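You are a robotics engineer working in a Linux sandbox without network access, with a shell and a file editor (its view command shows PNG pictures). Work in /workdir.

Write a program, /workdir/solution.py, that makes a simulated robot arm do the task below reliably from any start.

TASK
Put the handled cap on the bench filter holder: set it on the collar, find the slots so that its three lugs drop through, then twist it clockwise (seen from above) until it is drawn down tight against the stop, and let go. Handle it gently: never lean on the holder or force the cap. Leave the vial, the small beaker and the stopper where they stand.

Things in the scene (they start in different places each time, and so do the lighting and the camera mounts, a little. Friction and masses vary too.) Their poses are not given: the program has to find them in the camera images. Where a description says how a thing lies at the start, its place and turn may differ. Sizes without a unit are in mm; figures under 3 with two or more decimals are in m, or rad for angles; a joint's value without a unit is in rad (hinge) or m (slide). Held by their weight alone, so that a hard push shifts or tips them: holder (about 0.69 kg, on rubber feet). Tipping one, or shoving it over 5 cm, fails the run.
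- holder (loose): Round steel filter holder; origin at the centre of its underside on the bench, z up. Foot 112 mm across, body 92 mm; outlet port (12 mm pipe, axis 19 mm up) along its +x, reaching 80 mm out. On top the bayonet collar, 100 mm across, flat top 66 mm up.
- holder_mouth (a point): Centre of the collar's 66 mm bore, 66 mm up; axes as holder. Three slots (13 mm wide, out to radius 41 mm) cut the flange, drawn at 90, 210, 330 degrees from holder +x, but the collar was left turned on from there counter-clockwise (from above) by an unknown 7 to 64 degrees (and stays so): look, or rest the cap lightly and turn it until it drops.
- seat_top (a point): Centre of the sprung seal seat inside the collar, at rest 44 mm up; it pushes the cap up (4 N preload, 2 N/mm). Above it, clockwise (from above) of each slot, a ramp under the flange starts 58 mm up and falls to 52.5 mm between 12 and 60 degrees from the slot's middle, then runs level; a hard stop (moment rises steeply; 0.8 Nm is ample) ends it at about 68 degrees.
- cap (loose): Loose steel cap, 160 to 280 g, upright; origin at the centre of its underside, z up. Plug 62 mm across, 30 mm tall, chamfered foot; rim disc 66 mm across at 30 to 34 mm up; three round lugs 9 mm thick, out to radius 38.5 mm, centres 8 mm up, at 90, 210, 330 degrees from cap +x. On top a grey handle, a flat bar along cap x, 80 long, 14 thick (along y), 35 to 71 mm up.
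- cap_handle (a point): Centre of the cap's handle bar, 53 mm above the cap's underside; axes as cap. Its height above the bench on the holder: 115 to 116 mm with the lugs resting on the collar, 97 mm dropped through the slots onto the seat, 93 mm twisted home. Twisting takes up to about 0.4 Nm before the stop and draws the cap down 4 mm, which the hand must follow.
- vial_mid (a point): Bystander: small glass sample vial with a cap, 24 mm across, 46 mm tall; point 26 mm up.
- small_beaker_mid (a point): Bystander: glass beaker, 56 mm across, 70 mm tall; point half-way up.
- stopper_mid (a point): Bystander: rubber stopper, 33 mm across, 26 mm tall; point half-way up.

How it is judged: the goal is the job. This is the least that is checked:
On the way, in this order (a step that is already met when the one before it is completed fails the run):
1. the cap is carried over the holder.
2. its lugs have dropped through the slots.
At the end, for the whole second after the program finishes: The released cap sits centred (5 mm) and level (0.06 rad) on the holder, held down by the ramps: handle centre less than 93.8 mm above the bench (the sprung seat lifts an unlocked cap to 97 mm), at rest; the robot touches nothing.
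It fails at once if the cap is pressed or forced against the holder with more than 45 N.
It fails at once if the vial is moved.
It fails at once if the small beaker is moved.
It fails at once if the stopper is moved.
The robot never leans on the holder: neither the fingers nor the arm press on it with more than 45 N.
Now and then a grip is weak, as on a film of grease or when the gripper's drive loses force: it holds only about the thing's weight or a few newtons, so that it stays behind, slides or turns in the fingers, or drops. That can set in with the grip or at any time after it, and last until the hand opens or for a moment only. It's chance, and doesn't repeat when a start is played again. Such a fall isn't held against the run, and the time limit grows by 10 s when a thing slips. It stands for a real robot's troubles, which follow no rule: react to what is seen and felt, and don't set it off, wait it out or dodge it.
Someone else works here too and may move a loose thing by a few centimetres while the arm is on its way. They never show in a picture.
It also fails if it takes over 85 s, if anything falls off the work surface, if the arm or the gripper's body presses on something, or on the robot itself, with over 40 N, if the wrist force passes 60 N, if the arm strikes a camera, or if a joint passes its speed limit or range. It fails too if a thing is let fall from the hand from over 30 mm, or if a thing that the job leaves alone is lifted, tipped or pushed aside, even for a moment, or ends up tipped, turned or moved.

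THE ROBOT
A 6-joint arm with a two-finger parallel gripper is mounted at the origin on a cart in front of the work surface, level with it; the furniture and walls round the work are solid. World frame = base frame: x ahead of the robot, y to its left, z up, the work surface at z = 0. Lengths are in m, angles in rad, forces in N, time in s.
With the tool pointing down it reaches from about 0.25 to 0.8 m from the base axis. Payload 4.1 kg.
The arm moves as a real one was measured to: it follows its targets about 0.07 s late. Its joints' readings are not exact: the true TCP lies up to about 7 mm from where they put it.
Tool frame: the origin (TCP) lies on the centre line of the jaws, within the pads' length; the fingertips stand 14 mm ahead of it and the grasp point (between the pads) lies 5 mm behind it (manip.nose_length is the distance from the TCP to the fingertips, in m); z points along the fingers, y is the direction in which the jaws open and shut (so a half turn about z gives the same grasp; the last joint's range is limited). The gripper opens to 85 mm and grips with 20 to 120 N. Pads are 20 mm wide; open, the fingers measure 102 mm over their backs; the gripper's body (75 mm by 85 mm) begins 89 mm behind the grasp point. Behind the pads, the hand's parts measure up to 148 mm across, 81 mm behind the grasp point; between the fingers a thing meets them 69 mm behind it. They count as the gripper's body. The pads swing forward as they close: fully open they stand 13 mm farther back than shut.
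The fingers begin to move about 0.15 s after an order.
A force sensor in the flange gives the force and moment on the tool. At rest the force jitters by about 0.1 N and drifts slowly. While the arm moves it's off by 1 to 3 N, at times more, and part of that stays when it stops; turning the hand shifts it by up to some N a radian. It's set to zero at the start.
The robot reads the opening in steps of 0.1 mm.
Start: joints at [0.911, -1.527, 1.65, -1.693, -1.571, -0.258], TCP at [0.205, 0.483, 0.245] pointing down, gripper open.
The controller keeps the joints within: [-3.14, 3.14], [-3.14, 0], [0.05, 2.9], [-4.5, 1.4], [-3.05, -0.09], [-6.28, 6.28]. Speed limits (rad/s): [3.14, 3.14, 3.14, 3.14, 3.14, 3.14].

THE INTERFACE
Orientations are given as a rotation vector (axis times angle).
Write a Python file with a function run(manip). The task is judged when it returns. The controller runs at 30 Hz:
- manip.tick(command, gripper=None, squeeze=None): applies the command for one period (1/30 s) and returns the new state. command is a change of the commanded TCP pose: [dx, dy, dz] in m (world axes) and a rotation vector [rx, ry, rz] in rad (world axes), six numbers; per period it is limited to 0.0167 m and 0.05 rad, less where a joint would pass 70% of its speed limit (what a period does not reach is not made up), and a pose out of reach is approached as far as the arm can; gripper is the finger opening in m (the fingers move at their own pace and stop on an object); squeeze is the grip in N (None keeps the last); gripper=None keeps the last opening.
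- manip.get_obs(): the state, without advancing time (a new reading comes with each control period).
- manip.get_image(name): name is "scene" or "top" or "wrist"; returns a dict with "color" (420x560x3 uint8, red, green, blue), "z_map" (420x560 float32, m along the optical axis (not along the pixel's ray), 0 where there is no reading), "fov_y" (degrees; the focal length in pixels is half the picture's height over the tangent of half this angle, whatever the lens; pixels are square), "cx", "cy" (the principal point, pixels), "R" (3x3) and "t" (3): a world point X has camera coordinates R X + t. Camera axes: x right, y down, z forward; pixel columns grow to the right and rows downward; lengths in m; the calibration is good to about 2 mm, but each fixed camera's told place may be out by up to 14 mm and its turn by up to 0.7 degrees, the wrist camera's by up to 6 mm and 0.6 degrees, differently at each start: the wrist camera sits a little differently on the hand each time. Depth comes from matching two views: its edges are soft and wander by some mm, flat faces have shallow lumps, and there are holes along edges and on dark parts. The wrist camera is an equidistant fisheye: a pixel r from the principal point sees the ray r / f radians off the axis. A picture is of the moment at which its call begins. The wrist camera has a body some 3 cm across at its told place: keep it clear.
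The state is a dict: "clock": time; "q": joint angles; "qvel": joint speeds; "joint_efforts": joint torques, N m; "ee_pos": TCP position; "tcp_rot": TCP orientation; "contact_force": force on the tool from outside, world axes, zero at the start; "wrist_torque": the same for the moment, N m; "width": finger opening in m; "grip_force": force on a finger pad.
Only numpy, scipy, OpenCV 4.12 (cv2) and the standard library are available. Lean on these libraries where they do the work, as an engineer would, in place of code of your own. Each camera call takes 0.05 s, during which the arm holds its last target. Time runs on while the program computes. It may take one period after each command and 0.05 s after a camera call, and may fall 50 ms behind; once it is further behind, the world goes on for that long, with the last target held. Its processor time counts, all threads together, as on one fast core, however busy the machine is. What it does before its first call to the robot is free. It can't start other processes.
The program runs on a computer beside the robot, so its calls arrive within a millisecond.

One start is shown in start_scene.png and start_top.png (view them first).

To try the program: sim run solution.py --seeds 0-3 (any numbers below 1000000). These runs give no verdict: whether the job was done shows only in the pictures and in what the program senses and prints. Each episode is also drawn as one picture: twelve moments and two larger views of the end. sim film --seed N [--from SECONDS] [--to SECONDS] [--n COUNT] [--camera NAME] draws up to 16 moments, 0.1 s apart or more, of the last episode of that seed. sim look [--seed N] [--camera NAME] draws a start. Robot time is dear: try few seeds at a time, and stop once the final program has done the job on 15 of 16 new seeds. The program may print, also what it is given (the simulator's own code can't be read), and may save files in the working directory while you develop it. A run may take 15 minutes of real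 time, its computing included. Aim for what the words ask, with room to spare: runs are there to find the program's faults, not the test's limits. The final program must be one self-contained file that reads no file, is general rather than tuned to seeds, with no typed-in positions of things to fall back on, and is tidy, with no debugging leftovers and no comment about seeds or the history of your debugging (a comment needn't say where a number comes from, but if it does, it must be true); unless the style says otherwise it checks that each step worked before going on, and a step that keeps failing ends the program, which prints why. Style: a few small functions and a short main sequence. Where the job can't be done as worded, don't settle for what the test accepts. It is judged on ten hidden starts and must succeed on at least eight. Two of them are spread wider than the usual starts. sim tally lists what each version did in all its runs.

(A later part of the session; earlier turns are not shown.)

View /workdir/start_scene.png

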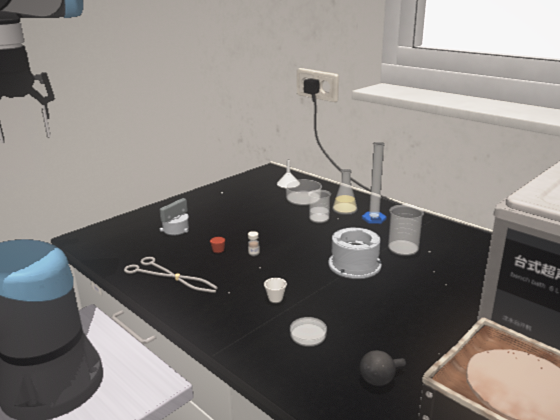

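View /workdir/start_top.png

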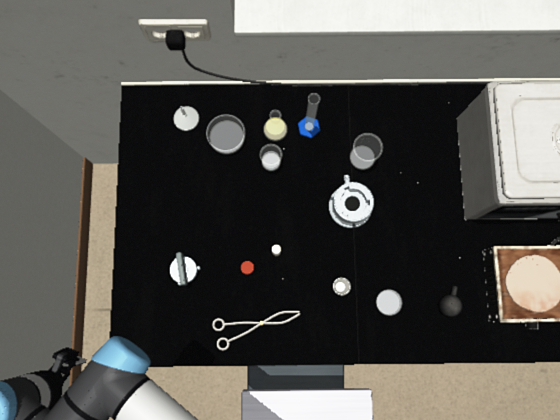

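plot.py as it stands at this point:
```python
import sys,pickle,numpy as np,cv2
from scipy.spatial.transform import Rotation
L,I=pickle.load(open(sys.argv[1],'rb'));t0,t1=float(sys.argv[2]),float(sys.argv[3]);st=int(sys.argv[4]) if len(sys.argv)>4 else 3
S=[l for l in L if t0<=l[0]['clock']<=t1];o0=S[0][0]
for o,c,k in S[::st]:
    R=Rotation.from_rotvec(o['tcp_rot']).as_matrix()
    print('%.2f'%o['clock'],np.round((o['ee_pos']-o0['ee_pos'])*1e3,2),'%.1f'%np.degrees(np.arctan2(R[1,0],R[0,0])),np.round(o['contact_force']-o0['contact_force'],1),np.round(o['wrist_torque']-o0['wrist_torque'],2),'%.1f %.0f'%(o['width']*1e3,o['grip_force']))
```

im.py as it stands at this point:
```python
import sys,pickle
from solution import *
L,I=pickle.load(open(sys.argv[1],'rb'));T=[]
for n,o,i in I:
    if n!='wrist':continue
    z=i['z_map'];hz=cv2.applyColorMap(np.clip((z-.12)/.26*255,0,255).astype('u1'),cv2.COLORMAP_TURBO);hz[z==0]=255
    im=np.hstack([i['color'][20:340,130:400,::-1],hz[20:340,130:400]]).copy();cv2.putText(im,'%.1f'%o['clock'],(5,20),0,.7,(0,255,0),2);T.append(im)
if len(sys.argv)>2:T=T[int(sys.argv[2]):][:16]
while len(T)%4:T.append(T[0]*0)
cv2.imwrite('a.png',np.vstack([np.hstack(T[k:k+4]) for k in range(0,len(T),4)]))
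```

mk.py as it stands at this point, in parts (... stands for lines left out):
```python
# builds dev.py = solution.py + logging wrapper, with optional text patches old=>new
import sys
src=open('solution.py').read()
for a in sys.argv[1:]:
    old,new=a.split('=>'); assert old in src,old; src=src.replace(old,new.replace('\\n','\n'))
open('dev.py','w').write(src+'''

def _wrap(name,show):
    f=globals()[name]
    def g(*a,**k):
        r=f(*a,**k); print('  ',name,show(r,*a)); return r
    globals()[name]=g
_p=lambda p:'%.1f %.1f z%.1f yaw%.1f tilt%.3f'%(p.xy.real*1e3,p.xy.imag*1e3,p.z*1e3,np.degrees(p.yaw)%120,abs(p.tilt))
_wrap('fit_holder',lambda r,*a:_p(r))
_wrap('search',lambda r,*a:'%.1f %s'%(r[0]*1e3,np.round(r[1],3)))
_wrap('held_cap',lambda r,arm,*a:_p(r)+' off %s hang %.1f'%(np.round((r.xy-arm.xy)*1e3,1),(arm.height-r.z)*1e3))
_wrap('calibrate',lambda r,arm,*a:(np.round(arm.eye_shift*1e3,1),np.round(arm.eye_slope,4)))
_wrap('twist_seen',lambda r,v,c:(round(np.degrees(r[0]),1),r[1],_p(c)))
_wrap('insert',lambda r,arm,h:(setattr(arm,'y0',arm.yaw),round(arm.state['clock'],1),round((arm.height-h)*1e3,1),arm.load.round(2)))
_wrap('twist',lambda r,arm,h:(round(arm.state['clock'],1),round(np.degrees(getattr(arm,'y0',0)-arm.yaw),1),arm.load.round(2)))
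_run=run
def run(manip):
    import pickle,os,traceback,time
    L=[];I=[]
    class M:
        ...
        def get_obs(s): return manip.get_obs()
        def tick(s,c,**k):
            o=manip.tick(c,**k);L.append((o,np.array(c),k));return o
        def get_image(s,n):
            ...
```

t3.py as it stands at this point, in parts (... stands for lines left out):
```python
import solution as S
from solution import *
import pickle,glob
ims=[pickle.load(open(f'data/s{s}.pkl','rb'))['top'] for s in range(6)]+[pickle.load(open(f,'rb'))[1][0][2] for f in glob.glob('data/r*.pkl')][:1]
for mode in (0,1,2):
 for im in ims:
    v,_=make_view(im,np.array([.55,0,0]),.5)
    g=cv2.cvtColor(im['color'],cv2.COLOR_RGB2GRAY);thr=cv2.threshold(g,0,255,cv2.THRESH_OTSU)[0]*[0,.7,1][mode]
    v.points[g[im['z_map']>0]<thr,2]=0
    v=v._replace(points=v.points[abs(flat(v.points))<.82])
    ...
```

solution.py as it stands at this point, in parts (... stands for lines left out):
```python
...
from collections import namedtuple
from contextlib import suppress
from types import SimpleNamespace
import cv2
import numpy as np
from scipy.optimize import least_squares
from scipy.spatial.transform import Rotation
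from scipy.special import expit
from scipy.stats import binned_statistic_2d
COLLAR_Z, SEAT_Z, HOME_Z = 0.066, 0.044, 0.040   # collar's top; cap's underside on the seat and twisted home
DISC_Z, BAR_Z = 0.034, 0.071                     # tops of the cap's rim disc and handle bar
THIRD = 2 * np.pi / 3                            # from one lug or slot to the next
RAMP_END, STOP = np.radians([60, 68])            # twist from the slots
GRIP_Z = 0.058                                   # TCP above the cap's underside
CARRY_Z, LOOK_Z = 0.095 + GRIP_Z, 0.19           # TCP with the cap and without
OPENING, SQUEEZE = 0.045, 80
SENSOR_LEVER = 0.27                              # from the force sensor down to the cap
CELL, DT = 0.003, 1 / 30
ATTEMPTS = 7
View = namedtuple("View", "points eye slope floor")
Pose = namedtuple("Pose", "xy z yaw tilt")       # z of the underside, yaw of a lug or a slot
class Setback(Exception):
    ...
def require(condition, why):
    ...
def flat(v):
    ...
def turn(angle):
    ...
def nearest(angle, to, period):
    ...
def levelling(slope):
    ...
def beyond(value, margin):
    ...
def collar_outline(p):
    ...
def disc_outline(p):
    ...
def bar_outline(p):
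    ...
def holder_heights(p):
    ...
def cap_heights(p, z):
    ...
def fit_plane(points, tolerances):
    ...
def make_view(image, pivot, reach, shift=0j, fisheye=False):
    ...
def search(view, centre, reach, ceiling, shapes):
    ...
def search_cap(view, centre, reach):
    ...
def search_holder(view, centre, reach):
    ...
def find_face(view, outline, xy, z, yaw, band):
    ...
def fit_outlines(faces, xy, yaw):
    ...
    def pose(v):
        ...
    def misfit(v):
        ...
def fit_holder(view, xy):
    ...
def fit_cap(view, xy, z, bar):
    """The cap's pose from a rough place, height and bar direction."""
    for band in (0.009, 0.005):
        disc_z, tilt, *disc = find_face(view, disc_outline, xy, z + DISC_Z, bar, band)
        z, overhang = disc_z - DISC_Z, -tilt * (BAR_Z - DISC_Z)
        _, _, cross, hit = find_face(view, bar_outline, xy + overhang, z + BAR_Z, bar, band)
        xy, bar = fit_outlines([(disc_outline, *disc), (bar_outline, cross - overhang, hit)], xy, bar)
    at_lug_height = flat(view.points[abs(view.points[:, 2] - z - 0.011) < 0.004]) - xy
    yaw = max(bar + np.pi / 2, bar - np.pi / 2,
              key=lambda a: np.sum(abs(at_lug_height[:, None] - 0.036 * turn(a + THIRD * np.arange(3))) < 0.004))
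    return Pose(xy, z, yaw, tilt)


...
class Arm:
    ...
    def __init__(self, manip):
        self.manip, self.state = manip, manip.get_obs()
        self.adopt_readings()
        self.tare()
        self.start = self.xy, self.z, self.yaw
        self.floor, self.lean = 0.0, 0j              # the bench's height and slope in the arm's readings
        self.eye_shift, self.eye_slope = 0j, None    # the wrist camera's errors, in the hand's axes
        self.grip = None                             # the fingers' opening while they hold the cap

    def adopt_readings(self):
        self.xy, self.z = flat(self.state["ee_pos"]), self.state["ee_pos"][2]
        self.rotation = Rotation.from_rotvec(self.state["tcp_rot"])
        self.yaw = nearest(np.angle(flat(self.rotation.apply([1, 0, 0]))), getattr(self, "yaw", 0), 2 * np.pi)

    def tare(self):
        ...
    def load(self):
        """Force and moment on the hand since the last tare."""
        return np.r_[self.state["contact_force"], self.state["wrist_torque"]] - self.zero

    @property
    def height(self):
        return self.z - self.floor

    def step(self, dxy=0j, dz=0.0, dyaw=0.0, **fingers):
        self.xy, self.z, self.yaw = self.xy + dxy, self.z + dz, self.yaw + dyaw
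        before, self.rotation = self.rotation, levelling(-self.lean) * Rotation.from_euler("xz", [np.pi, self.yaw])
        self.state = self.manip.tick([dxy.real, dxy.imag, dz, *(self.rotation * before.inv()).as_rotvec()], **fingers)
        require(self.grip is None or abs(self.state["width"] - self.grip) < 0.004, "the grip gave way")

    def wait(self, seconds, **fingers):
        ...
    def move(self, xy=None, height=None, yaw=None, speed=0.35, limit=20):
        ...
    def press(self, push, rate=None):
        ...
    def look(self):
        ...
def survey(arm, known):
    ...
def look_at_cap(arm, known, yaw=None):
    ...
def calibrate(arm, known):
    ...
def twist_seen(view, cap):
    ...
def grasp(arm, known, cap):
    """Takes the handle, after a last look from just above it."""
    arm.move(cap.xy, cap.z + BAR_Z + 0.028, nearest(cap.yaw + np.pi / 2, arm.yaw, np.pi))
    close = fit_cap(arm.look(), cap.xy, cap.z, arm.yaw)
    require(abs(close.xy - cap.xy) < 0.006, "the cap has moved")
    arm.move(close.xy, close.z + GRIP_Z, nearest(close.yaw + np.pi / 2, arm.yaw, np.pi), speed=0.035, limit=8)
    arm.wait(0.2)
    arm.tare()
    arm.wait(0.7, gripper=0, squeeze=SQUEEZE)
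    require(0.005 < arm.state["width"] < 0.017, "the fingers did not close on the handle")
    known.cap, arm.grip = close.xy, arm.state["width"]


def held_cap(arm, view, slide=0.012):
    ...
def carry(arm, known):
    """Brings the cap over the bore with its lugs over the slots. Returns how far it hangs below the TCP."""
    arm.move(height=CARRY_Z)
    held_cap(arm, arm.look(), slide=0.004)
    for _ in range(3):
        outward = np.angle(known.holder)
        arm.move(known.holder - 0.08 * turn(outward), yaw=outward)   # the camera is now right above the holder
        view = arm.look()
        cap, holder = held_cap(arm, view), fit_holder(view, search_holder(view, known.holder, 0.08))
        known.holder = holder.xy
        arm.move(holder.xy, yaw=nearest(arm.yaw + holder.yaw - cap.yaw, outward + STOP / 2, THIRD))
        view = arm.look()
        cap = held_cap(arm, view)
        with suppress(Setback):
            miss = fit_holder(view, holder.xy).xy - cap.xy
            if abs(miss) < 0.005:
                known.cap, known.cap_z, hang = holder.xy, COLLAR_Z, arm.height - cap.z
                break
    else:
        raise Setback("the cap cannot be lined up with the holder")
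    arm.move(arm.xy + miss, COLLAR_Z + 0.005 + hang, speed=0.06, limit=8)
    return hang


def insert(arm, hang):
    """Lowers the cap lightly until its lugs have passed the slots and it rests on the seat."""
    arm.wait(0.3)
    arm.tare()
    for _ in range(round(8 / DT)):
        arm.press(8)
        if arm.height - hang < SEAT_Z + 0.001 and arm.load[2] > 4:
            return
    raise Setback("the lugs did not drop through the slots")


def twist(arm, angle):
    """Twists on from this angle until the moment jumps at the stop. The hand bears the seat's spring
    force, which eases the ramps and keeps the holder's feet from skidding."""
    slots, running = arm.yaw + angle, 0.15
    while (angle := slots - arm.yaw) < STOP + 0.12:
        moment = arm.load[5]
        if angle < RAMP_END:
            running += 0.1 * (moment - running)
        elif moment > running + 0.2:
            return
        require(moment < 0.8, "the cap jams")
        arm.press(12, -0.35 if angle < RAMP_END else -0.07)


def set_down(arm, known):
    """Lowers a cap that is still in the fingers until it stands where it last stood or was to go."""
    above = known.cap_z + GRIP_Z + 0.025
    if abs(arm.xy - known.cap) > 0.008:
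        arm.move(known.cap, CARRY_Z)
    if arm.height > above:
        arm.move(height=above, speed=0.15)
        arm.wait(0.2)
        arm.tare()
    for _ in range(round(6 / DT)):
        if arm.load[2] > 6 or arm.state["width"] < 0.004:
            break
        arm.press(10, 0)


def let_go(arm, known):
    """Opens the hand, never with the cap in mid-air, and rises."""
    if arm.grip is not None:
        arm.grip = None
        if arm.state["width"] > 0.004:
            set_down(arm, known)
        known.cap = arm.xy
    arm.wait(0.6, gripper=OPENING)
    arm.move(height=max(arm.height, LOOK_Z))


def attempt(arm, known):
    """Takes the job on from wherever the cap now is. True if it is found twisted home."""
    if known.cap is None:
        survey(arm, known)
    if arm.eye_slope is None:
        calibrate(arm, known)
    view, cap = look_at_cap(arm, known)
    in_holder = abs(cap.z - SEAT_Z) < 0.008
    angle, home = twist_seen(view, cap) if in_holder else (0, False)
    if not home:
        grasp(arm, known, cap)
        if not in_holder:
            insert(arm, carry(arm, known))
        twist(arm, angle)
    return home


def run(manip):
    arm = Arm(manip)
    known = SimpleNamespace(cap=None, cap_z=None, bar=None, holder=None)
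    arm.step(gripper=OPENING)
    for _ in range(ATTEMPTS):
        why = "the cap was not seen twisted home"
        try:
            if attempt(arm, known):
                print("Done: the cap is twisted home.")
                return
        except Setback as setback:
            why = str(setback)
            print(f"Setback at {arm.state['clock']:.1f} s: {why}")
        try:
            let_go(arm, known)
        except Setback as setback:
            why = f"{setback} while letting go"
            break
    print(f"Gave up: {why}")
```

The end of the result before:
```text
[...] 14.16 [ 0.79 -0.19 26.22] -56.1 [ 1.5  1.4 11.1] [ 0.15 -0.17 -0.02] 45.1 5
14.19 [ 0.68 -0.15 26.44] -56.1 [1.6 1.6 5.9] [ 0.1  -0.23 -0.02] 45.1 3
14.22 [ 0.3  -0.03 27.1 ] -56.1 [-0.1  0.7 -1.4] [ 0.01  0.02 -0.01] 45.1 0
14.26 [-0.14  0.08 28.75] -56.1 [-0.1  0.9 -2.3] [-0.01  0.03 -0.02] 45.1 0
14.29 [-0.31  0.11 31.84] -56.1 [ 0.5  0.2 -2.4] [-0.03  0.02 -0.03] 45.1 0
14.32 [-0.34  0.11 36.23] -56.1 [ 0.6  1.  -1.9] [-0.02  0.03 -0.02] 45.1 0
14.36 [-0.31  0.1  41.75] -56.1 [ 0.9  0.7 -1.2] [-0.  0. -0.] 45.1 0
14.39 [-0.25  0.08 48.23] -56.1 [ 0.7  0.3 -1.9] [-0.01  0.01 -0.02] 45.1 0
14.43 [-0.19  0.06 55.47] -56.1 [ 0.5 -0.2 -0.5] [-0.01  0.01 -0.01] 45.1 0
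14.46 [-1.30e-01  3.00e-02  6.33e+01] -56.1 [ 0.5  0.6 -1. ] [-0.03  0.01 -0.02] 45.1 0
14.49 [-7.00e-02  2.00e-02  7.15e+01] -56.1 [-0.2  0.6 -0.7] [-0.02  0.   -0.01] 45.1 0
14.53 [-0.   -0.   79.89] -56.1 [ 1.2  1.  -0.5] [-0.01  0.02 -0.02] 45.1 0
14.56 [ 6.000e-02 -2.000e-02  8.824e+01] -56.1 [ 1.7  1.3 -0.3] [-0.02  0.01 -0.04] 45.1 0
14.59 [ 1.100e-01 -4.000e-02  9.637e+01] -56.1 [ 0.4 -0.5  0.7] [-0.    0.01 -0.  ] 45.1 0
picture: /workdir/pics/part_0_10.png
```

```bash
cd /workdir; python3 - <<'E'
s=open('solution.py').read()
def rep(a,b):
    global s
    assert a in s,a; s=s.replace(a,b)
rep('''        self.grip = None                             # the fingers' opening while they hold the cap
''','''        self.gripping = False                        # while set, every period checks the grip
''')
rep('''require(self.grip is None or abs(self.state["width"] - self.grip) < 0.004, "the grip gave way")''','''require(not self.gripping or self.state["grip_force"] > SQUEEZE / 2, "the grip gave way")''')
rep('''        self.manip, self.state = manip, manip.get_obs()
''','''        self.manip, self.state, self.yaw = manip, manip.get_obs(), 0.0
''')
rep('getattr(self, "yaw", 0)','self.yaw')
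rep('''    def step(self,''','''    @property
    def has_handle(self):
        return 0.005 < self.state["width"] < 0.025

    def step(self,''')
rep('''    require(0.005 < arm.state["width"] < 0.017, "the fingers did not close on the handle")
    known.cap, arm.grip = close.xy, arm.state["width"]
''','''    require(arm.has_handle and arm.state["grip_force"] > SQUEEZE / 2, "the fingers have no firm hold of the handle")
    known.cap, arm.gripping = close.xy, True
''')
rep("arm.move(known.holder - 0.08 * turn(outward), yaw=outward)   # the camera is now right above the holder","arm.move(known.holder - 0.095 * turn(outward), yaw=outward, speed=0.2)   # puts the camera over the holder")
rep("outward + STOP / 2, THIRD))","outward + STOP / 2, THIRD), speed=0.2)")
a=s.index("def insert(");b=s.index("def twist(")
s=s[:a]+'''def insert(arm, known):
    """Lowers the cap lightly until its lugs have passed the slots and it rests on the seat.
    If it stays on the collar, it is lifted and lined up once more."""
    for _ in range(2):
        hang = carry(arm, known)
        arm.wait(0.3)
        arm.tare()
        for _ in range(round(6.5 / DT)):
            arm.press(8)
            if arm.height - hang < SEAT_Z + 0.002 and arm.load[2] > 4:
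                return
    raise Setback("the lugs did not drop through the slots")


'''+s[b:]
rep("insert(arm, carry(arm, known))","insert(arm, known)")
a=s.index("def set_down(");b=s.index("def attempt(")
s=s[:a]+'''def set_down(arm, known):
    """Lowers a cap that is still in the fingers until it stands where it last stood or was to go."""
    clear = known.cap_z + GRIP_Z + 0.038             # however far the cap has slid, nothing touches above this
    if arm.has_handle and abs(arm.xy - known.cap) > 0.008:
        arm.move(known.cap, max(arm.height, CARRY_Z), speed=0.2)
    if arm.has_handle and arm.height > clear:
        arm.move(height=clear, speed=0.1, limit=10)
        arm.wait(0.2)
        arm.tare()
    deadline = arm.state["clock"] + 8
    while arm.has_handle and arm.load[2] < 6:
        require(arm.state["clock"] < deadline, "the cap finds no support")
        arm.press(12, 0)


def let_go(arm, known):
    """Opens the hand, never with the cap in mid-air, and rises."""
    if arm.gripping:
        arm.gripping = False
        arm.wait(0.3)                                # fingers that have lost the cap need this long to show it
        set_down(arm, known)
        known.cap = arm.xy
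    arm.wait(0.6, gripper=OPENING)
    arm.move(height=max(arm.height, LOOK_Z))


'''+s[b:]
open('solution.py','w').write(s)
m=open('mk.py').read()
m=m.replace("round((arm.height-h)*1e3,1)","round((arm.height-GRIP_Z)*1e3,1)")
m=m.replace("o=manip.tick(c,**k);L.append((o,np.array(c),k));return o","o=manip.tick(c,**k);L.append((o,np.array(c),k));return _fake(dict(o))")
m=m.replace("_run=run","if '_fake' not in globals(): _fake=lambda o:o\n_run=run")
m=m.replace("for a in sys.argv[1:]:\n","for a in sys.argv[1:]:\n    if a.endswith('.py'): src+=open(a).read(); continue\n")
open('mk.py','w').write(m)
E
cat > f1.py <<'E'

import inspect as _i
_n={}
def _fake(o):
    st=[f.function for f in _i.stack(0)[:8]]
    for ph,at in (('carry',60),('press',40),('twist',70)):
        if ph in st and 'set_down' not in st and not (ph=='press' and 'insert' not in st):
            _n[ph]=_n.get(ph,0)+1
            if _n[ph]==at: o['grip_force']=10; print('FAKE',ph)
    return o
E
cat > f2.py <<'E'

_fh=fit_holder;_c=[0]
def fit_holder(view,xy):
    r=_fh(view,xy);_c[0]+=1
    if _c[0]==1: r=r._replace(yaw=r.yaw+.4)
    if _c[0]==3: r=r._replace(yaw=r.yaw+.1)
    if _c[0]==4: r=r._replace(xy=r.xy+.0025j)
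    return r
E
python3 mk.py f1.py;  sim run dev.py --seeds 10 | grep -v -e drawn; python3 mk.py f2.py;  sim run dev.py --seeds 11 | grep -v -e '   search' -e drawn
```

```text
seed 10: ran (56.41 s, 2.16 s of it while the program computed)
  peaks (forces smoothed over 0.04 s; joint_speed as a share of its limit): {'wrist_N': 12.54, 'joint_speed': 0.44}
  printed:
       search 7.9 (0.491+0.255j)
       search 10.2 (0.62-0.183j)
       search 7.4 (0.491+0.252j)
       search 16.8 (0.481+0.253j)
       search 9.2 (0.482+0.241j)
       calibrate (np.complex128(2.7-3.2j), np.complex128(0.0052j))
       search 10.5 (0.486+0.242j)
       held_cap 487.1 243.5 z94.7 yaw37.5 tilt0.006 off (0.3-0.1j) hang 58.1
    FAKE carry
    Setback at 14.3 s: the grip gave way
       search 14.2 (0.487+0.244j)
       held_cap 487.8 243.1 z94.7 yaw16.5 tilt0.006 off (0.3-0.2j) hang 58.2
       held_cap 528.6 -156.5 z94.8 yaw74.1 tilt0.004 off (-0.3-0.5j) hang 58.1
       search 12.4 (0.614-0.186j)
       fit_holder 615.0 -185.9 z0.2 yaw10.9 tilt0.002
       held_cap 615.2 -186.2 z95.1 yaw10.9 tilt0.006 off (0.1-0.3j) hang 58.2
       fit_holder 616.2 -185.3 z0.3 yaw11.9 tilt0.006
    FAKE press
    Setback at 34.9 s: the grip gave way
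       search 6.1 (0.613-0.188j)
       fit_holder 616.8 -185.5 z0.2 yaw11.0 tilt0.002
       twist_seen (np.float64(0.8), np.False_, '615.9 -185.6 z44.3 yaw10.2 tilt0.003')
    FAKE twist
    Setback at 44.7 s: the grip gave way
       search 6.3 (0.616-0.186j)
       fit_holder 616.5 -185.4 z0.1 yaw11.3 tilt0.003
       twist_seen (np.float64(47.3), np.False_, '617.1 -186.7 z41.8 yaw24.0 tilt0.002')
       twist (52.9, np.float64(25.5), array([-1.26,  2.09, 12.4 ,  0.59,  0.45,  0.29]))
       search 7.1 (0.613-0.183j)
       fit_holder 616.6 -185.4 z0.1 yaw12.1 tilt0.003
       twist_seen (np.float64(67.3), np.True_, '617.3 -187.0 z40.5 yaw4.8 tilt0.005')
    Done: the cap is twisted home.
    LOG data/rb3883552.pkl
1 run
seed 11: ran (49.01 s, 1.76 s of it while the program computed)
  peaks (forces smoothed over 0.04 s; joint_speed as a share of its limit): {'wrist_N': 13.05, 'joint_speed': 0.57}
  printed:
       calibrate (np.complex128(4+3.2j), np.complex128(-0.0018-0.0083j))
       held_cap 446.4 354.4 z94.6 yaw97.0 tilt0.006 off (0.3+0.4j) hang 58.3
       held_cap 498.9 -24.9 z94.3 yaw86.7 tilt0.008 off (0.8+0.2j) hang 58.3
       fit_holder 603.7 -30.1 z0.2 yaw7.2 tilt0.001
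       held_cap 603.6 -29.4 z94.7 yaw7.2 tilt0.004 off (-0.1+0.7j) hang 58.3
       fit_holder 604.6 -28.9 z0.2 yaw105.0 tilt0.002
       held_cap 604.7 -29.0 z94.7 yaw7.2 tilt0.003 off (0.2+0.5j) hang 58.3
       held_cap 509.3 -25.0 z94.3 yaw86.5 tilt0.003 off (0.5+0.4j) hang 58.3
       fit_holder 603.6 -29.9 z0.2 yaw110.6 tilt0.001
       held_cap 604.1 -29.3 z94.6 yaw110.3 tilt0.005 off (0.4+0.7j) hang 58.4
       fit_holder 604.4 -26.7 z0.1 yaw105.6 tilt0.001
    Setback at 35.0 s: the lugs did not drop through the slots
       fit_holder 604.8 -28.9 z0.1 yaw104.4 tilt0.001
       twist_seen (np.float64(4.0), np.False_, '604.1 -29.4 z44.3 yaw100.4 tilt0.003')
       twist (45.5, np.float64(53.8), array([-1.09,  1.75, 12.59,  0.28,  0.45,  0.31]))
       fit_holder 605.1 -28.3 z0.2 yaw105.4 tilt0.003
       twist_seen (np.float64(67.4), np.True_, '604.9 -29.0 z40.5 yaw97.9 tilt0.003')
    Done: the cap is twisted home.
    LOG data/r04abd936.pkl
1 run
```

```bash
cd /workdir; python3 - <<'E'
s=open('solution.py').read()
def rep(a,b):
    global s
    assert a in s,a; s=s.replace(a,b)
rep("in_holder = abs(cap.z - SEAT_Z) < 0.008","in_holder = HOME_Z - 0.005 < cap.z < SEAT_Z + 0.004")
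rep('''    angle, home = twist_seen(view, cap) if in_holder else (0, False)
    if not home:
''','''    angle, home = twist_seen(view, cap) if in_holder else (0, False)
    if home:
        print(f"Done: the cap is twisted {np.degrees(angle):.0f} degrees, its underside {1000 * cap.z:.1f} mm up.")
    else:
''')
rep('''                print("Done: the cap is twisted home.")
''','')
open('solution.py','w').write(s)
E
cat > t4.py <<'E'
from solution import *
import pickle,glob
d=pickle.load(open('data/s0.pkl','rb'));v=make_view(d['top'],np.array([.5,0,0]),.5);P=v.points
for lo,hi in((.11,.2),(.2,.3),(.3,.45)):
    Q=P[(P[:,2]>lo)&(P[:,2]<hi)&(P[:,0]>.45)]
    A=Q[(Q[:,1]>-.25)&(Q[:,1]<.3)];B=Q[(Q[:,0]<.8)&(Q[:,1]<0)]
    print(lo,'min x',np.percentile(A[:,0],1) if len(A) else None,'max y',np.percentile(B[:,1],99.5) if len(B) else None)
rng=np.random.default_rng(0);n=0;acc=[]
for f in glob.glob('data/r*.pkl')[:8]:
    L,I=pickle.load(open(f,'rb'))
    for _,o,i in I[1:3]:
        v=make_view(i,o['ee_pos'],.25,fisheye=True);cap=fit_cap(v,*search_cap(v,flat(o['ee_pos']),.1))
        v=v._replace(points=v.points[abs(flat(v.points)-cap.xy)>.06])
        for k in range(6):
            n+=1
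            try: c=fit_cap(v,*search_cap(v,cap.xy+.17*turn(k),.1));acc.append((np.round(c.xy,2),round(c.z,3),round(abs(c.tilt),2)))
            except Setback: pass
print(n,acc)
E
python3 t4.py; sed -n '/^def survey/,$p' solution.py
```

```text
0.11 min x 0.8285212280217019 max y -0.40588743892410584
0.2 min x 0.9354791476478944 max y -0.40519557968295966
0.3 min x 0.9409395760674075 max y None
96 [(np.complex128(0.5+0.29j), np.float64(0.005), np.float64(0.19))]
def survey(arm, known):
    """Rough places from the top camera, with the arm out of its way."""
    arm.move(*arm.start)
    middle = 0.5 + 0j
    view = make_view(arm.manip.get_image("top"), np.array([middle.real, middle.imag, 0]), 0.5)
    view = view._replace(points=view.points[abs(flat(view.points)) < 0.82])
    known.cap, known.cap_z, known.bar = search_cap(view, middle, 0.5)
    known.holder = known.cap if known.cap_z else search_holder(view, middle, 0.5)


def look_at_cap(arm, known, yaw=None):
    """Finds the cap from above. If that fails, its place stays unknown."""
    arm.move(known.cap, LOOK_Z, yaw)
    view, known.cap = arm.look(), None
    cap = fit_cap(view, *search_cap(view, arm.xy, 0.1))
    known.cap, known.cap_z = cap.xy, cap.z
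    return view, cap


def calibrate(arm, known):
    """Looks at the cap with the hand at three yaws: what turns with the hand is the camera's error."""
    last = nearest(known.bar, np.angle(known.cap), np.pi)
    yaws = last + np.copysign(np.radians([150, 75, 0]), arm.yaw - last)
    seen = [(cap.xy, view.slope) for view, cap in (look_at_cap(arm, known, yaw) for yaw in yaws)]
    (_, turning), squares, *_ = np.linalg.lstsq(np.c_[np.ones(3), turn(yaws)], np.array(seen), rcond=None)
    require(np.sqrt(squares[0]) < 0.002, "the cap moved while it was looked at")
    arm.eye_shift, arm.eye_slope = -turning[0], turning[1]


def twist_seen(view, cap):
    """How far a cap in the holder is twisted from the slots, and whether it is home.
    With the lugs hidden the bar gives the twist only up to 60 degrees; the height settles the rest."""
    holder = fit_holder(view, cap.xy)
    z = cap.z - holder.z
    angle = nearest(holder.yaw - cap.yaw, np.interp(z, [HOME_Z, SEAT_Z], [RAMP_END, RAMP_END / 4]), THIRD / 2)
    home = z < HOME_Z + 0.001 and angle > STOP - 0.07 and abs(cap.xy - holder.xy) < 0.005 and abs(cap.tilt) < 0.05
    return angle, home


def grasp(arm, known, cap):
    """Takes the handle, after a last look from just above it."""
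    arm.move(cap.xy, cap.z + BAR_Z + 0.028, nearest(cap.yaw + np.pi / 2, arm.yaw, np.pi))
    close = fit_cap(arm.look(), cap.xy, cap.z, arm.yaw)
    require(abs(close.xy - cap.xy) < 0.006, "the cap has moved")
    arm.move(close.xy, close.z + GRIP_Z, nearest(close.yaw + np.pi / 2, arm.yaw, np.pi), speed=0.035, limit=8)
    arm.wait(0.2)
    arm.tare()
    arm.wait(0.7, gripper=0, squeeze=SQUEEZE)
    require(arm.has_handle and arm.state["grip_force"] > SQUEEZE / 2, "the fingers have no firm hold of the handle")
    known.cap, arm.gripping = close.xy, True


def held_cap(arm, view, slide=0.012):
    """The cap's pose, if it still hangs straight in the fingers."""
    cap = fit_cap(view, arm.xy, arm.height - GRIP_Z, arm.yaw)
    require(abs(cap.xy - arm.xy) < 0.004 and abs(cap.tilt) < 0.04 and abs(arm.height - GRIP_Z - cap.z) < slide,
            "the cap has shifted in the fingers")
    return cap


def carry(arm, known):
    """Brings the cap over the bore with its lugs over the slots. Returns how far it hangs below the TCP."""
    arm.move(height=CARRY_Z)
    held_cap(arm, arm.look(), slide=0.004)
    for _ in range(3):
        outward = np.angle(known.holder)
        arm.move(known.holder - 0.095 * turn(outward), yaw=outward, speed=0.2)   # puts the camera over the holder
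        view = arm.look()
        cap, holder = held_cap(arm, view), fit_holder(view, search_holder(view, known.holder, 0.08))
        known.holder = holder.xy
        arm.move(holder.xy, yaw=nearest(arm.yaw + holder.yaw - cap.yaw, outward + STOP / 2, THIRD), speed=0.2)
        view = arm.look()
        cap = held_cap(arm, view)
        with suppress(Setback):
            miss = fit_holder(view, holder.xy).xy - cap.xy
            if abs(miss) < 0.005:
                known.cap, known.cap_z, hang = holder.xy, COLLAR_Z, arm.height - cap.z
                break
    else:
        raise Setback("the cap cannot be lined up with the holder")
    arm.move(arm.xy + miss, COLLAR_Z + 0.005 + hang, speed=0.06, limit=8)
    return hang


def insert(arm, known):
    """Lowers the cap lightly until its lugs have passed the slots and it rests on the seat.
    If it stays on the collar, it is lifted and lined up once more."""
    for _ in range(2):
        hang = carry(arm, known)
        arm.wait(0.3)
        arm.tare()
        for _ in range(round(6.5 / DT)):
            arm.press(8)
            if arm.height - hang < SEAT_Z + 0.002 and arm.load[2] > 4:
                return
    raise Setback("the lugs did not drop through the slots")


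def twist(arm, angle):
    """Twists on from this angle until the moment jumps at the stop. The hand bears the seat's spring
    force, which eases the ramps and keeps the holder's feet from skidding."""
    slots, running = arm.yaw + angle, 0.15
    while (angle := slots - arm.yaw) < STOP + 0.12:
        moment = arm.load[5]
        if angle < RAMP_END:
            running += 0.1 * (moment - running)
        elif moment > running + 0.2:
            return
        require(moment < 0.8, "the cap jams")
        arm.press(12, -0.35 if angle < RAMP_END else -0.07)


def set_down(arm, known):
    """Lowers a cap that is still in the fingers until it stands where it last stood or was to go."""
    clear = known.cap_z + GRIP_Z + 0.038             # however far the cap has slid, nothing touches above this
    if arm.has_handle and abs(arm.xy - known.cap) > 0.008:
        arm.move(known.cap, max(arm.height, CARRY_Z), speed=0.2)
    if arm.has_handle and arm.height > clear:
        arm.move(height=clear, speed=0.1, limit=10)
        arm.wait(0.2)
        arm.tare()
    deadline = arm.state["clock"] + 8
    while arm.has_handle and arm.load[2] < 6:
        require(arm.state["clock"] < deadline, "the cap finds no support")
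        arm.press(12, 0)


def let_go(arm, known):
    """Opens the hand, never with the cap in mid-air, and rises."""
    if arm.gripping:
        arm.gripping = False
        arm.wait(0.3)                                # fingers that have lost the cap need this long to show it
        set_down(arm, known)
        known.cap = arm.xy
    arm.wait(0.6, gripper=OPENING)
    arm.move(height=max(arm.height, LOOK_Z))


def attempt(arm, known):
    """Takes the job on from wherever the cap now is. True if it is found twisted home."""
    if known.cap is None:
        survey(arm, known)
    if arm.eye_slope is None:
        calibrate(arm, known)
    view, cap = look_at_cap(arm, known)
    in_holder = HOME_Z - 0.005 < cap.z < SEAT_Z + 0.004
    angle, home = twist_seen(view, cap) if in_holder else (0, False)
    if home:
        print(f"Done: the cap is twisted {np.degrees(angle):.0f} degrees, its underside {1000 * cap.z:.1f} mm up.")
    else:
        grasp(arm, known, cap)
        if not in_holder:
            insert(arm, known)
        twist(arm, angle)
    return home


def run(manip):
    arm = Arm(manip)
    known = SimpleNamespace(cap=None, cap_z=None, bar=None, holder=None)
    arm.step(gripper=OPENING)
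    for _ in range(ATTEMPTS):
        why = "the cap was not seen twisted home"
        try:
            if attempt(arm, known):
                return
        except Setback as setback:
            why = str(setback)
            print(f"Setback at {arm.state['clock']:.1f} s: {why}")
        try:
            let_go(arm, known)
        except Setback as setback:
            why = f"{setback} while letting go"
            break
    print(f"Gave up: {why}")
```

```bash
cd /workdir; python3 - <<'E'
s=open('solution.py').read()
a='''        _, _, cross, hit = find_face(view, bar_outline, xy + overhang, z + BAR_Z, bar, band)
'''
assert a in s
s=s.replace(a,'''        bar_z, _, cross, hit = find_face(view, bar_outline, xy + overhang, z + BAR_Z, bar, band)
        require(abs(bar_z - z - BAR_Z) < 0.006, "the thing seen has no handle")
''')
open('solution.py','w').write(s)
E
python3 t4.py | tail -1; sim run solution.py --seeds 100-107 | grep -v drawn
```

```text
96 []
seed 100: ran (30.12 s, 1.45 s of it while the program computed)
  peaks (forces smoothed over 0.04 s; joint_speed as a share of its limit): {'wrist_N': 10.75, 'joint_speed': 0.64}
  printed:
    Done: the cap is twisted 68 degrees, its underside 40.7 mm up.
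seed 101: ran (30.64 s, 1.04 s of it while the program computed)
  peaks (forces smoothed over 0.04 s; joint_speed as a share of its limit): {'wrist_N': 10.99, 'joint_speed': 0.43}
  printed:
    Done: the cap is twisted 67 degrees, its underside 40.4 mm up.
seed 102: stopped at 11.63 s: the force at the wrist passed 60 N (11.63 s, 0.71 s of it while the program computed)
  peaks (forces smoothed over 0.04 s; joint_speed as a share of its limit): {'wrist_N': 69.98, 'joint_speed': 0.64}; upsets: ['cap was moved 26 mm at 2.0 s']
seed 103: ran (28.69 s, 0.92 s of it while the program computed)
  peaks (forces smoothed over 0.04 s; joint_speed as a share of its limit): {'wrist_N': 12.52, 'joint_speed': 0.67}; upsets: ['cap was moved 18 mm at 2.0 s']
  printed:
    Done: the cap is twisted 68 degrees, its underside 40.4 mm up.
seed 104: ran (29.41 s, 0.97 s of it while the program computed)
  peaks (forces smoothed over 0.04 s; joint_speed as a share of its limit): {'wrist_N': 9.93, 'joint_speed': 0.56}
  printed:
    Done: the cap is twisted 69 degrees, its underside 40.5 mm up.
seed 105: ran (28.9 s, 1.1 s of it while the program computed)
  peaks (forces smoothed over 0.04 s; joint_speed as a share of its limit): {'wrist_N': 10.96, 'joint_speed': 0.43}; upsets: ['cap was moved 29 mm at 2.5 s']
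  printed:
    Done: the cap is twisted 69 degrees, its underside 40.3 mm up.
seed 106: ran (30.75 s, 0.88 s of it while the program computed)
  peaks (forces smoothed over 0.04 s; joint_speed as a share of its limit): {'wrist_N': 11.15, 'joint_speed': 0.44}
  printed:
    Done: the cap is twisted 67 degrees, its underside 40.6 mm up.
seed 107: ran (29.3 s, 1.03 s of it while the program computed)
  peaks (forces smoothed over 0.04 s; joint_speed as a share of its limit): {'wrist_N': 11.74, 'joint_speed': 0.44}
  printed:
    Done: the cap is twisted 67 degrees, its underside 40.7 mm up.
8 run
```

```bash
cd /workdir; sim film --seed 102 --from 9.5 --to 11.63 --n 8 --camera wrist; cp pics/part_0_102.png /tmp/p.png 2>/dev/null || cp $(ls -t pics/part* | head -1) /tmp/p.png; python3 mk.py; sim run dev.py --seeds 102 | tee /tmp/o; f=$(grep -o 'data/r.*pkl' /tmp/o); python3 plot.py $f 10.2 12.2 1; python3 im.py $f
```

View /tmp/p.png

```text
picture: /workdir/pics/part_1_102.png
seed 102: stopped at 17.49 s: the force at the wrist passed 60 N (17.49 s, 1.07 s of it while the program computed)
  peaks (forces smoothed over 0.04 s; joint_speed as a share of its limit): {'wrist_N': 68.42, 'joint_speed': 0.64}; upsets: ['cap was moved 26 mm at 2.0 s']
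  printed:
       search 7.9 (0.482+0.168j)
       search 11.6 (0.527-0.051j)
       search 8.6 (0.437+0.159j)
       search 15.3 (0.44+0.159j)
       search 11.0 (0.438+0.161j)
       calibrate (np.complex128(-2.5+0.4j), np.complex128(0.0002-0.0047j))
       search 13.2 (0.436+0.162j)
    Setback at 11.6 s: the fingers have no firm hold of the handle
       search 11.3 (0.436+0.161j)
    LOG data/r0662082f.pkl
seed 102 drawn, picture: /workdir/pics/film_31_102.png
1 run
10.22 [0. 0. 0.] 25.3 [0. 0. 0.] [0. 0. 0.] 45.1 0
10.25 [-0.02 -0.02 -0.85] 25.3 [0.3 0.5 0.3] [ 0.02 -0.01 -0.  ] 45.1 0
10.28 [-0.03 -0.02 -1.65] 25.3 [-0.2  0.2 -0.2] [ 0.02 -0.    0.01] 45.1 0
10.32 [-0.05 -0.03 -2.41] 25.3 [-0.1  0.8 -0.3] [0.03 0.   0.01] 45.1 0
10.35 [-0.07 -0.04 -3.11] 25.3 [-0.1  0.6 -0.2] [ 0.03 -0.02  0.01] 45.1 0
10.38 [-0.08 -0.04 -3.76] 25.3 [ 0.2  0.3 -0.2] [ 0.01 -0.    0.  ] 45.1 0
10.42 [-0.09 -0.06 -4.35] 25.3 [ 0.1  0.9 -0.8] [ 0.03 -0.01  0.01] 45.1 0
10.45 [-0.09 -0.06 -4.88] 25.3 [ 0.1  1.1 -0. ] [ 0.01 -0.    0.01] 45.1 0
10.48 [-0.1  -0.07 -5.35] 25.2 [ 0.3  0.6 -0.2] [ 0.02 -0.    0.01] 45.1 0
10.52 [-0.11 -0.07 -5.76] 25.2 [0.3 0.4 0.1] [ 0.03  0.   -0.01] 45.1 0
10.55 [-0.12 -0.08 -6.11] 25.2 [ 0.6  0.6 -0. ] [ 0.02 -0.01 -0.01] 45.1 0
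10.58 [-0.13 -0.08 -6.4 ] 25.2 [0.6 0.6 0.1] [ 0.02 -0.01 -0.  ] 45.1 0
10.62 [-0.13 -0.08 -6.62] 25.2 [ 0.2  1.1 -0.3] [ 0.02 -0.    0.  ] 45.1 0
10.65 [-0.14 -0.08 -6.77] 25.2 [0.1 0.6 0.4] [ 0.02 -0.    0.  ] 45.1 0
10.68 [-0.14 -0.08 -6.86] 25.2 [-0.2  0.8  0.3] [ 0.02 -0.    0.02] 45.1 0
10.72 [-0.14 -0.08 -6.91] 25.2 [ 0.1  0.6 -0.1] [ 0.02 -0.01  0.01] 45.1 0
10.75 [-0.13 -0.08 -6.91] 25.2 [ 0.1  1.2 -0.2] [0.02 0.   0.02] 45.1 0
10.78 [-0.12 -0.08 -6.91] 25.2 [ 0.   0.9 -0.4] [ 0.03 -0.    0.  ] 45.1 0
10.82 [-0.13 -0.08 -6.91] 25.2 [ 0.3  1.  -0.2] [ 0.03 -0.01  0.01] 45.1 0
10.85 [-0.12 -0.08 -6.9 ] 25.2 [ 0.1  0.7 -0. ] [0.02 0.01 0.  ] 45.1 0
10.88 [-0.12 -0.08 -6.9 ] 25.2 [ 0.1  0.9 -0.1] [0.01 0.   0.01] 45.1 0
10.92 [-0.12 -0.08 -6.9 ] 25.2 [ 0.3  0.7 -0.2] [ 0.02 -0.    0.  ] 45.1 0
10.95 [-0.12 -0.08 -6.9 ] 25.2 [ 0.2  0.9 -0.1] [ 0.01 -0.    0.01] 45.1 0
10.98 [-0.12 -0.08 -6.9 ] 25.2 [0.3 0.7 0.3] [0.02 0.01 0.01] 45.1 0
11.02 [-0.11 -0.09 -6.89] 25.2 [-0.   0.7 -0.4] [ 0.02 -0.    0.01] 43.6 0
11.05 [-0.11 -0.09 -6.89] 25.2 [ 0.3  1.  -0.4] [ 0.02 -0.    0.01] 39.0 0
11.08 [-0.11 -0.08 -6.89] 25.2 [-0.   0.8 -0.2] [ 0.02 -0.02  0.  ] 34.0 0
11.12 [-0.12 -0.08 -6.89] 25.2 [ 0.3  0.8 -0.5] [ 0.02 -0.01  0.  ] 29.1 0
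11.15 [-0.12 -0.06 -6.9 ] 25.2 [-0.5  1.7  2.8] [-0.05  0.04 -0.01] 24.2 6
11.18 [ 0.2  -0.13 -6.55] 25.2 [-2.7  4.4 11.8] [ 0.96  0.67 -0.03] 19.2 5
11.22 [ 0.57 -0.04 -6.21] 25.2 [-1.3 -0.1 19.3] [0.58 0.79 0.12] 14.2 15
11.25 [ 0.63  0.18 -5.96] 25.2 [-9.   1.1 29. ] [0.15 2.77 0.07] 10.4 87
11.28 [ 0.6   0.17 -5.87] 25.2 [-5.3  2.1 19.3] [0.36 1.56 0.06] 10.2 84
11.32 [ 0.59  0.18 -5.88] 25.2 [-4.7  1.6 19.3] [0.35 1.55 0.06] 10.2 84
11.35 [ 0.59  0.19 -5.91] 25.2 [-3.2  2.  17.4] [0.45 1.15 0.08] 10.2 86
11.38 [ 0.6   0.19 -5.92] 25.2 [-4.   2.  17.6] [0.44 1.27 0.07] 10.2 87
11.42 [ 0.53  0.19 -6.02] 25.2 [1.3 1.8 4.8] [ 0.46 -0.32  0.02] 13.1 26
11.45 [ 0.51  0.16 -6.13] 25.2 [-0.1  2.3  8.8] [0.54 0.12 0.03] 13.6 17
11.48 [ 0.52  0.16 -6.17] 25.2 [-0.8  2.1 11.3] [0.48 0.4  0.05] 13.7 14
11.52 [ 0.51  0.16 -6.18] 25.2 [-0.7  2.2 10.4] [0.52 0.3  0.04] 13.7 12
11.55 [ 0.51  0.16 -6.18] 25.2 [-0.5  2.1 10.6] [0.52 0.33 0.04] 13.8 12
11.58 [ 0.51  0.16 -6.19] 25.2 [-0.6  2.4 10.6] [0.52 0.37 0.04] 13.8 11
11.62 [ 0.51  0.15 -6.19] 25.2 [-0.9  2.2 10.9] [0.51 0.35 0.03] 13.8 11
11.65 [ 0.5   0.15 -6.19] 25.2 [-0.9  2.2 10.6] [0.52 0.34 0.04] 13.8 11
11.68 [ 0.51  0.16 -6.19] 25.2 [-0.5  2.2 10.9] [0.51 0.35 0.04] 13.8 11
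11.72 [ 0.5   0.14 -6.2 ] 25.2 [ 0.9 -0.1  6.8] [-0.17 -0.16  0.01] 15.1 4
11.75 [ 0.46 -0.03 -6.29] 25.2 [ 0.7 -0.1  4.7] [-0.18 -0.17 -0.  ] 19.7 2
11.78 [ 0.28 -0.09 -6.47] 25.2 [0.7 0.2 0.8] [-0.07 -0.07 -0.  ] 24.7 0
11.82 [ 0.04 -0.08 -6.68] 25.2 [ 0.3  0.2 -0.6] [0.03 0.01 0.  ] 29.7 0
11.85 [-0.08 -0.08 -6.81] 25.2 [-0.   0.9 -0.7] [0.02 0.01 0.  ] 34.7 0
11.88 [-0.11 -0.08 -6.85] 25.2 [ 0.2  0.8 -0.4] [ 0.02  0.01 -0.  ] 39.7 0
11.92 [-0.11 -0.08 -6.87] 25.2 [ 0.4  1.  -0.5] [ 0.01 -0.01  0.  ] 44.2 0
11.95 [-0.11 -0.08 -6.88] 25.2 [-0.   0.8 -0.7] [0.02 0.   0.01] 44.9 0
11.98 [-0.11 -0.08 -6.89] 25.2 [ 0.6  0.7 -0.8] [0.02 0.   0.  ] 44.9 0
12.02 [-0.12 -0.08 -6.89] 25.2 [ 0.4  0.7 -0.4] [ 0.01 -0.    0.  ] 45.1 0
12.05 [-0.12 -0.08 -6.9 ] 25.2 [ 0.1  0.6 -0.5] [ 0.02 -0.01  0.01] 45.1 0
12.08 [-0.12 -0.08 -6.89] 25.2 [ 0.2  0.6 -0.6] [0.   0.   0.01] 45.1 0
12.12 [-0.12 -0.08 -6.9 ] 25.2 [ 0.1  0.5 -0.8] [0.01 0.   0.01] 45.1 0
12.15 [-0.12 -0.08 -6.9 ] 25.2 [-0.1  0.5 -0.6] [0.03 0.01 0.01] 45.1 0
12.18 [-0.15 -0.08 -6.88] 25.2 [ 0.1  0.4 -0.9] [ 0.01 -0.    0.01] 45.1 0
```

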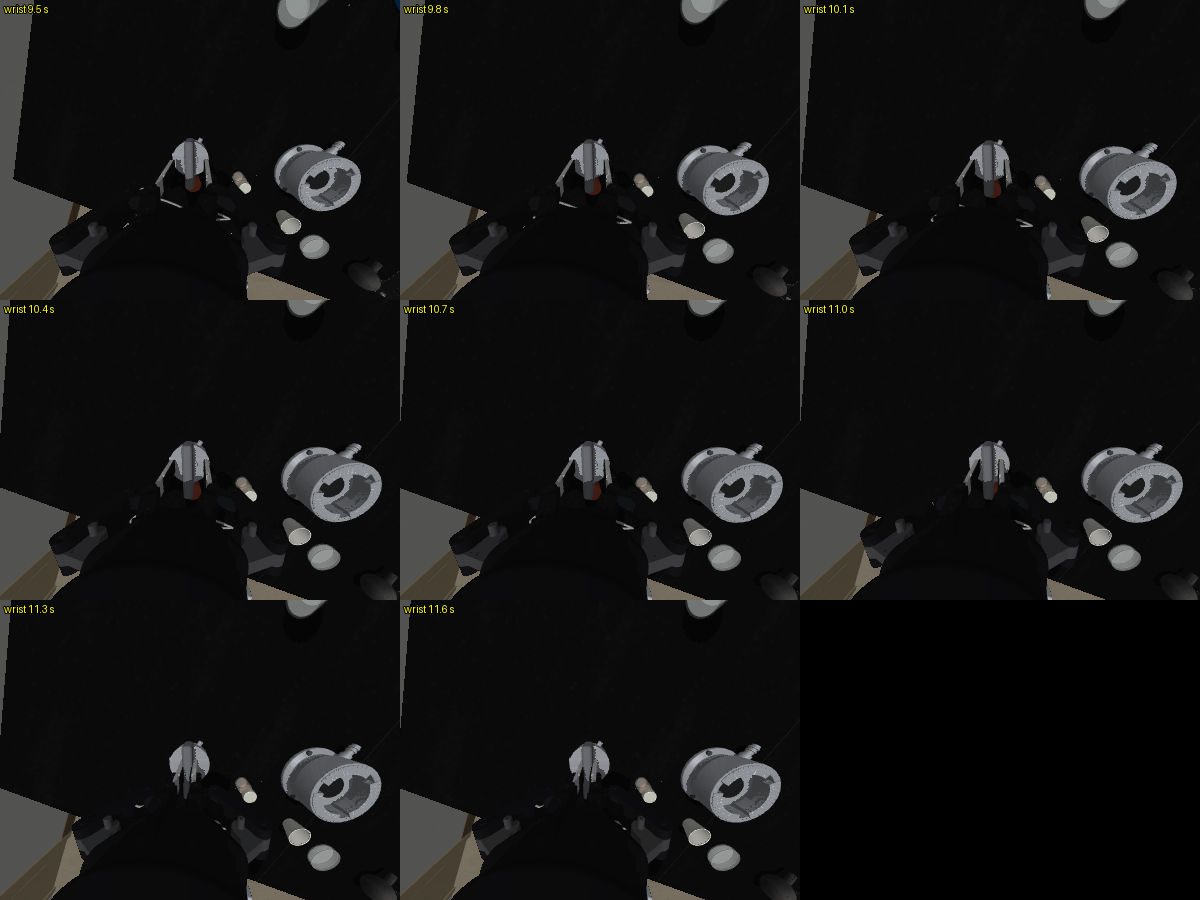

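```bash
cd /workdir; python3 plot.py data/r0662082f.pkl 16.7 18 1; python3 - <<'E'
from solution import *
import pickle,glob,os
for f in sorted(glob.glob('data/r*.pkl'),key=os.path.getmtime):
    L,I=pickle.load(open(f,'rb'))
    k=[i for i,l in enumerate(L) if l[2].get('gripper')==0][0];o=L[k][0]
    W=[x for x in I if x[0]=='wrist' and x[1]['clock']<o['clock']][-1];v=make_view(W[2],W[1]['ee_pos'],.25,fisheye=True)
    F=np.array([l[0]['contact_force'][2] for l in L[k:k+21]])-o['contact_force'][2];w=[l[0]['width'] for l in L[k:k+21]]
    # fingertip reach in the last look, along the tool axis
    P=v.points;q=(flat(P)-flat(W[1]['ee_pos']))*turn(-np.angle(flat(Rotation.from_rotvec(W[1]['tcp_rot']).apply([1,0,0]))))
    h=W[1]['ee_pos'][2]-v.floor
    print(f,'floor %.1f readz %.1f'%(v.floor*1e3,o['ee_pos'][2]*1e3),'Fz',F.max().round(1),F[-1].round(1),'w %.1f'%(w[-1]*1e3), 'w at 2N',round(w[np.argmax(F>2)]*1e3,1))
E
```

View /workdir/a.png

```text
16.70 [0. 0. 0.] 25.3 [0. 0. 0.] [0. 0. 0.] 45.1 0
16.73 [-0.01  0.   -0.01] 25.3 [ 0.3 -0.   0.2] [ 0.    0.02 -0.01] 45.1 0
16.77 [ 0.01  0.   -0.  ] 25.3 [ 0.4 -0.1  0.3] [0.   0.02 0.  ] 43.6 0
16.80 [-0.01  0.01 -0.  ] 25.3 [-0.  -0.1 -0.1] [-0.    0.01  0.  ] 39.0 0
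16.83 [-0.01 -0.01 -0.01] 25.3 [ 0.3  0.1 -0.2] [ 0.    0.01 -0.  ] 34.0 0
16.87 [-0. -0. -0.] 25.3 [0.3 0.  0.1] [0.01 0.01 0.01] 29.1 0
16.90 [-0.01  0.03  0.  ] 25.3 [-0.7  1.2  2.7] [ 0.09  0.12 -0.01] 24.2 6
16.93 [0.28 0.05 0.32] 25.3 [-1.1 -7.3 17.7] [-2.39  0.45 -0.03] 19.1 9
16.97 [ 0.64 -0.03  0.67] 25.3 [-3.8  1.7 22.4] [1.34 1.59 0.01] 14.2 14
17.00 [0.66 0.29 0.92] 25.4 [-10.2   0.8  29.8] [0.17 3.12 0.  ] 10.4 88
17.03 [0.63 0.28 1.  ] 25.4 [-6.2  1.4 19.8] [ 0.39  1.92 -0.01] 10.4 85
17.07 [0.63 0.29 1.01] 25.4 [-5.9  1.5 20.8] [ 0.37  1.9  -0.01] 10.4 85
17.10 [0.63 0.28 1.01] 25.4 [-6.1  1.2 20.3] [ 0.37  1.87 -0.01] 10.4 85
17.13 [0.62 0.29 1.  ] 25.4 [-5.8  1.2 20.1] [ 0.36  1.88 -0.01] 10.4 85
17.17 [0.63 0.29 1.01] 25.4 [-5.8  1.2 20.2] [ 0.37  1.87 -0.01] 10.4 85
17.20 [0.63 0.29 1.01] 25.4 [-5.9  1.2 20.1] [ 0.37  1.87 -0.01] 10.4 85
17.23 [0.62 0.28 1.01] 25.4 [-5.9  1.4 20.3] [0.36 1.87 0.  ] 10.4 85
17.27 [0.62 0.29 1.01] 25.4 [-6.1  1.  20.2] [ 0.37  1.86 -0.01] 10.4 85
17.30 [0.62 0.28 1.  ] 25.4 [-5.8  1.6 19.9] [ 0.37  1.87 -0.  ] 10.4 85
17.33 [0.6  0.28 1.03] 25.4 [-4.8  1.1 17.2] [ 0.41  1.52 -0.  ] 10.4 85
17.37 [0.48 0.27 1.19] 25.4 [1.6 1.5 0.2] [ 0.47 -0.36  0.02] 10.2 81
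17.40 [0.05 0.1  1.51] 25.4 [ 0.2 -0.1 -2.2] [-0.03  0.13  0.01] 10.2 80
17.43 [0.15 0.06 1.39] 25.3 [ 0.4 -0.  -1.6] [-0.01 -0.01  0.  ] 10.2 80
17.47 [0.42 0.06 0.68] 25.4 [-29.5  -3.   71.6] [-1.12  8.84  0.01] 10.2 95
data/r0b53f8e5.pkl floor -1.9 readz 55.7 Fz 10.1 4.5 w 9.1 w at 2N 14.1
data/r2e8eea4c.pkl floor -1.9 readz 55.7 Fz 11.4 4.7 w 9.1 w at 2N 10.1
data/rb0bf4560.pkl floor -2.6 readz 55.4 Fz 12.6 6.6 w 9.3 w at 2N 10.1
data/r24f52de8.pkl floor -7.8 readz 50.2 Fz 10.2 4.2 w 9.9 w at 2N 10.2
data/r072a42af.pkl floor -4.8 readz 53.1 Fz 14.3 7.2 w 9.5 w at 2N 10.1
data/re593dcb0.pkl floor -10.5 readz 47.5 Fz 11.6 4.3 w 10.1 w at 2N 10.2
data/rf379aafe.pkl floor -10.4 readz 47.7 Fz 11.1 3.2 w 10.1 w at 2N 10.2
data/racd424a3.pkl floor -5.7 readz 52.4 Fz 8.4 3.5 w 9.6 w at 2N 14.1
data/r962bd122.pkl floor -5.9 readz 52.3 Fz 13.9 5.3 w 9.6 w at 2N 10.1
data/re7012bc0.pkl floor -2.7 readz 55.4 Fz 12.7 4.8 w 9.2 w at 2N 10.1
data/r9e89b9d9.pkl floor -8.6 readz 49.4 Fz 9.7 1.3 w 13.1 w at 2N 14.1
data/r3ecafa3d.pkl floor -4.0 readz 53.8 Fz 10.6 2.7 w 13.1 w at 2N 14.1
data/rb3883552.pkl floor -8.6 readz 49.4 Fz 9.1 3.8 w 10.0 w at 2N 14.1
data/r04abd936.pkl floor -8.1 readz 49.9 Fz 13.5 5.4 w 10.0 w at 2N 10.2
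data/r0662082f.pkl floor -10.9 readz 47.1 Fz 29.1 10.7 w 13.8 w at 2N 24.2
```

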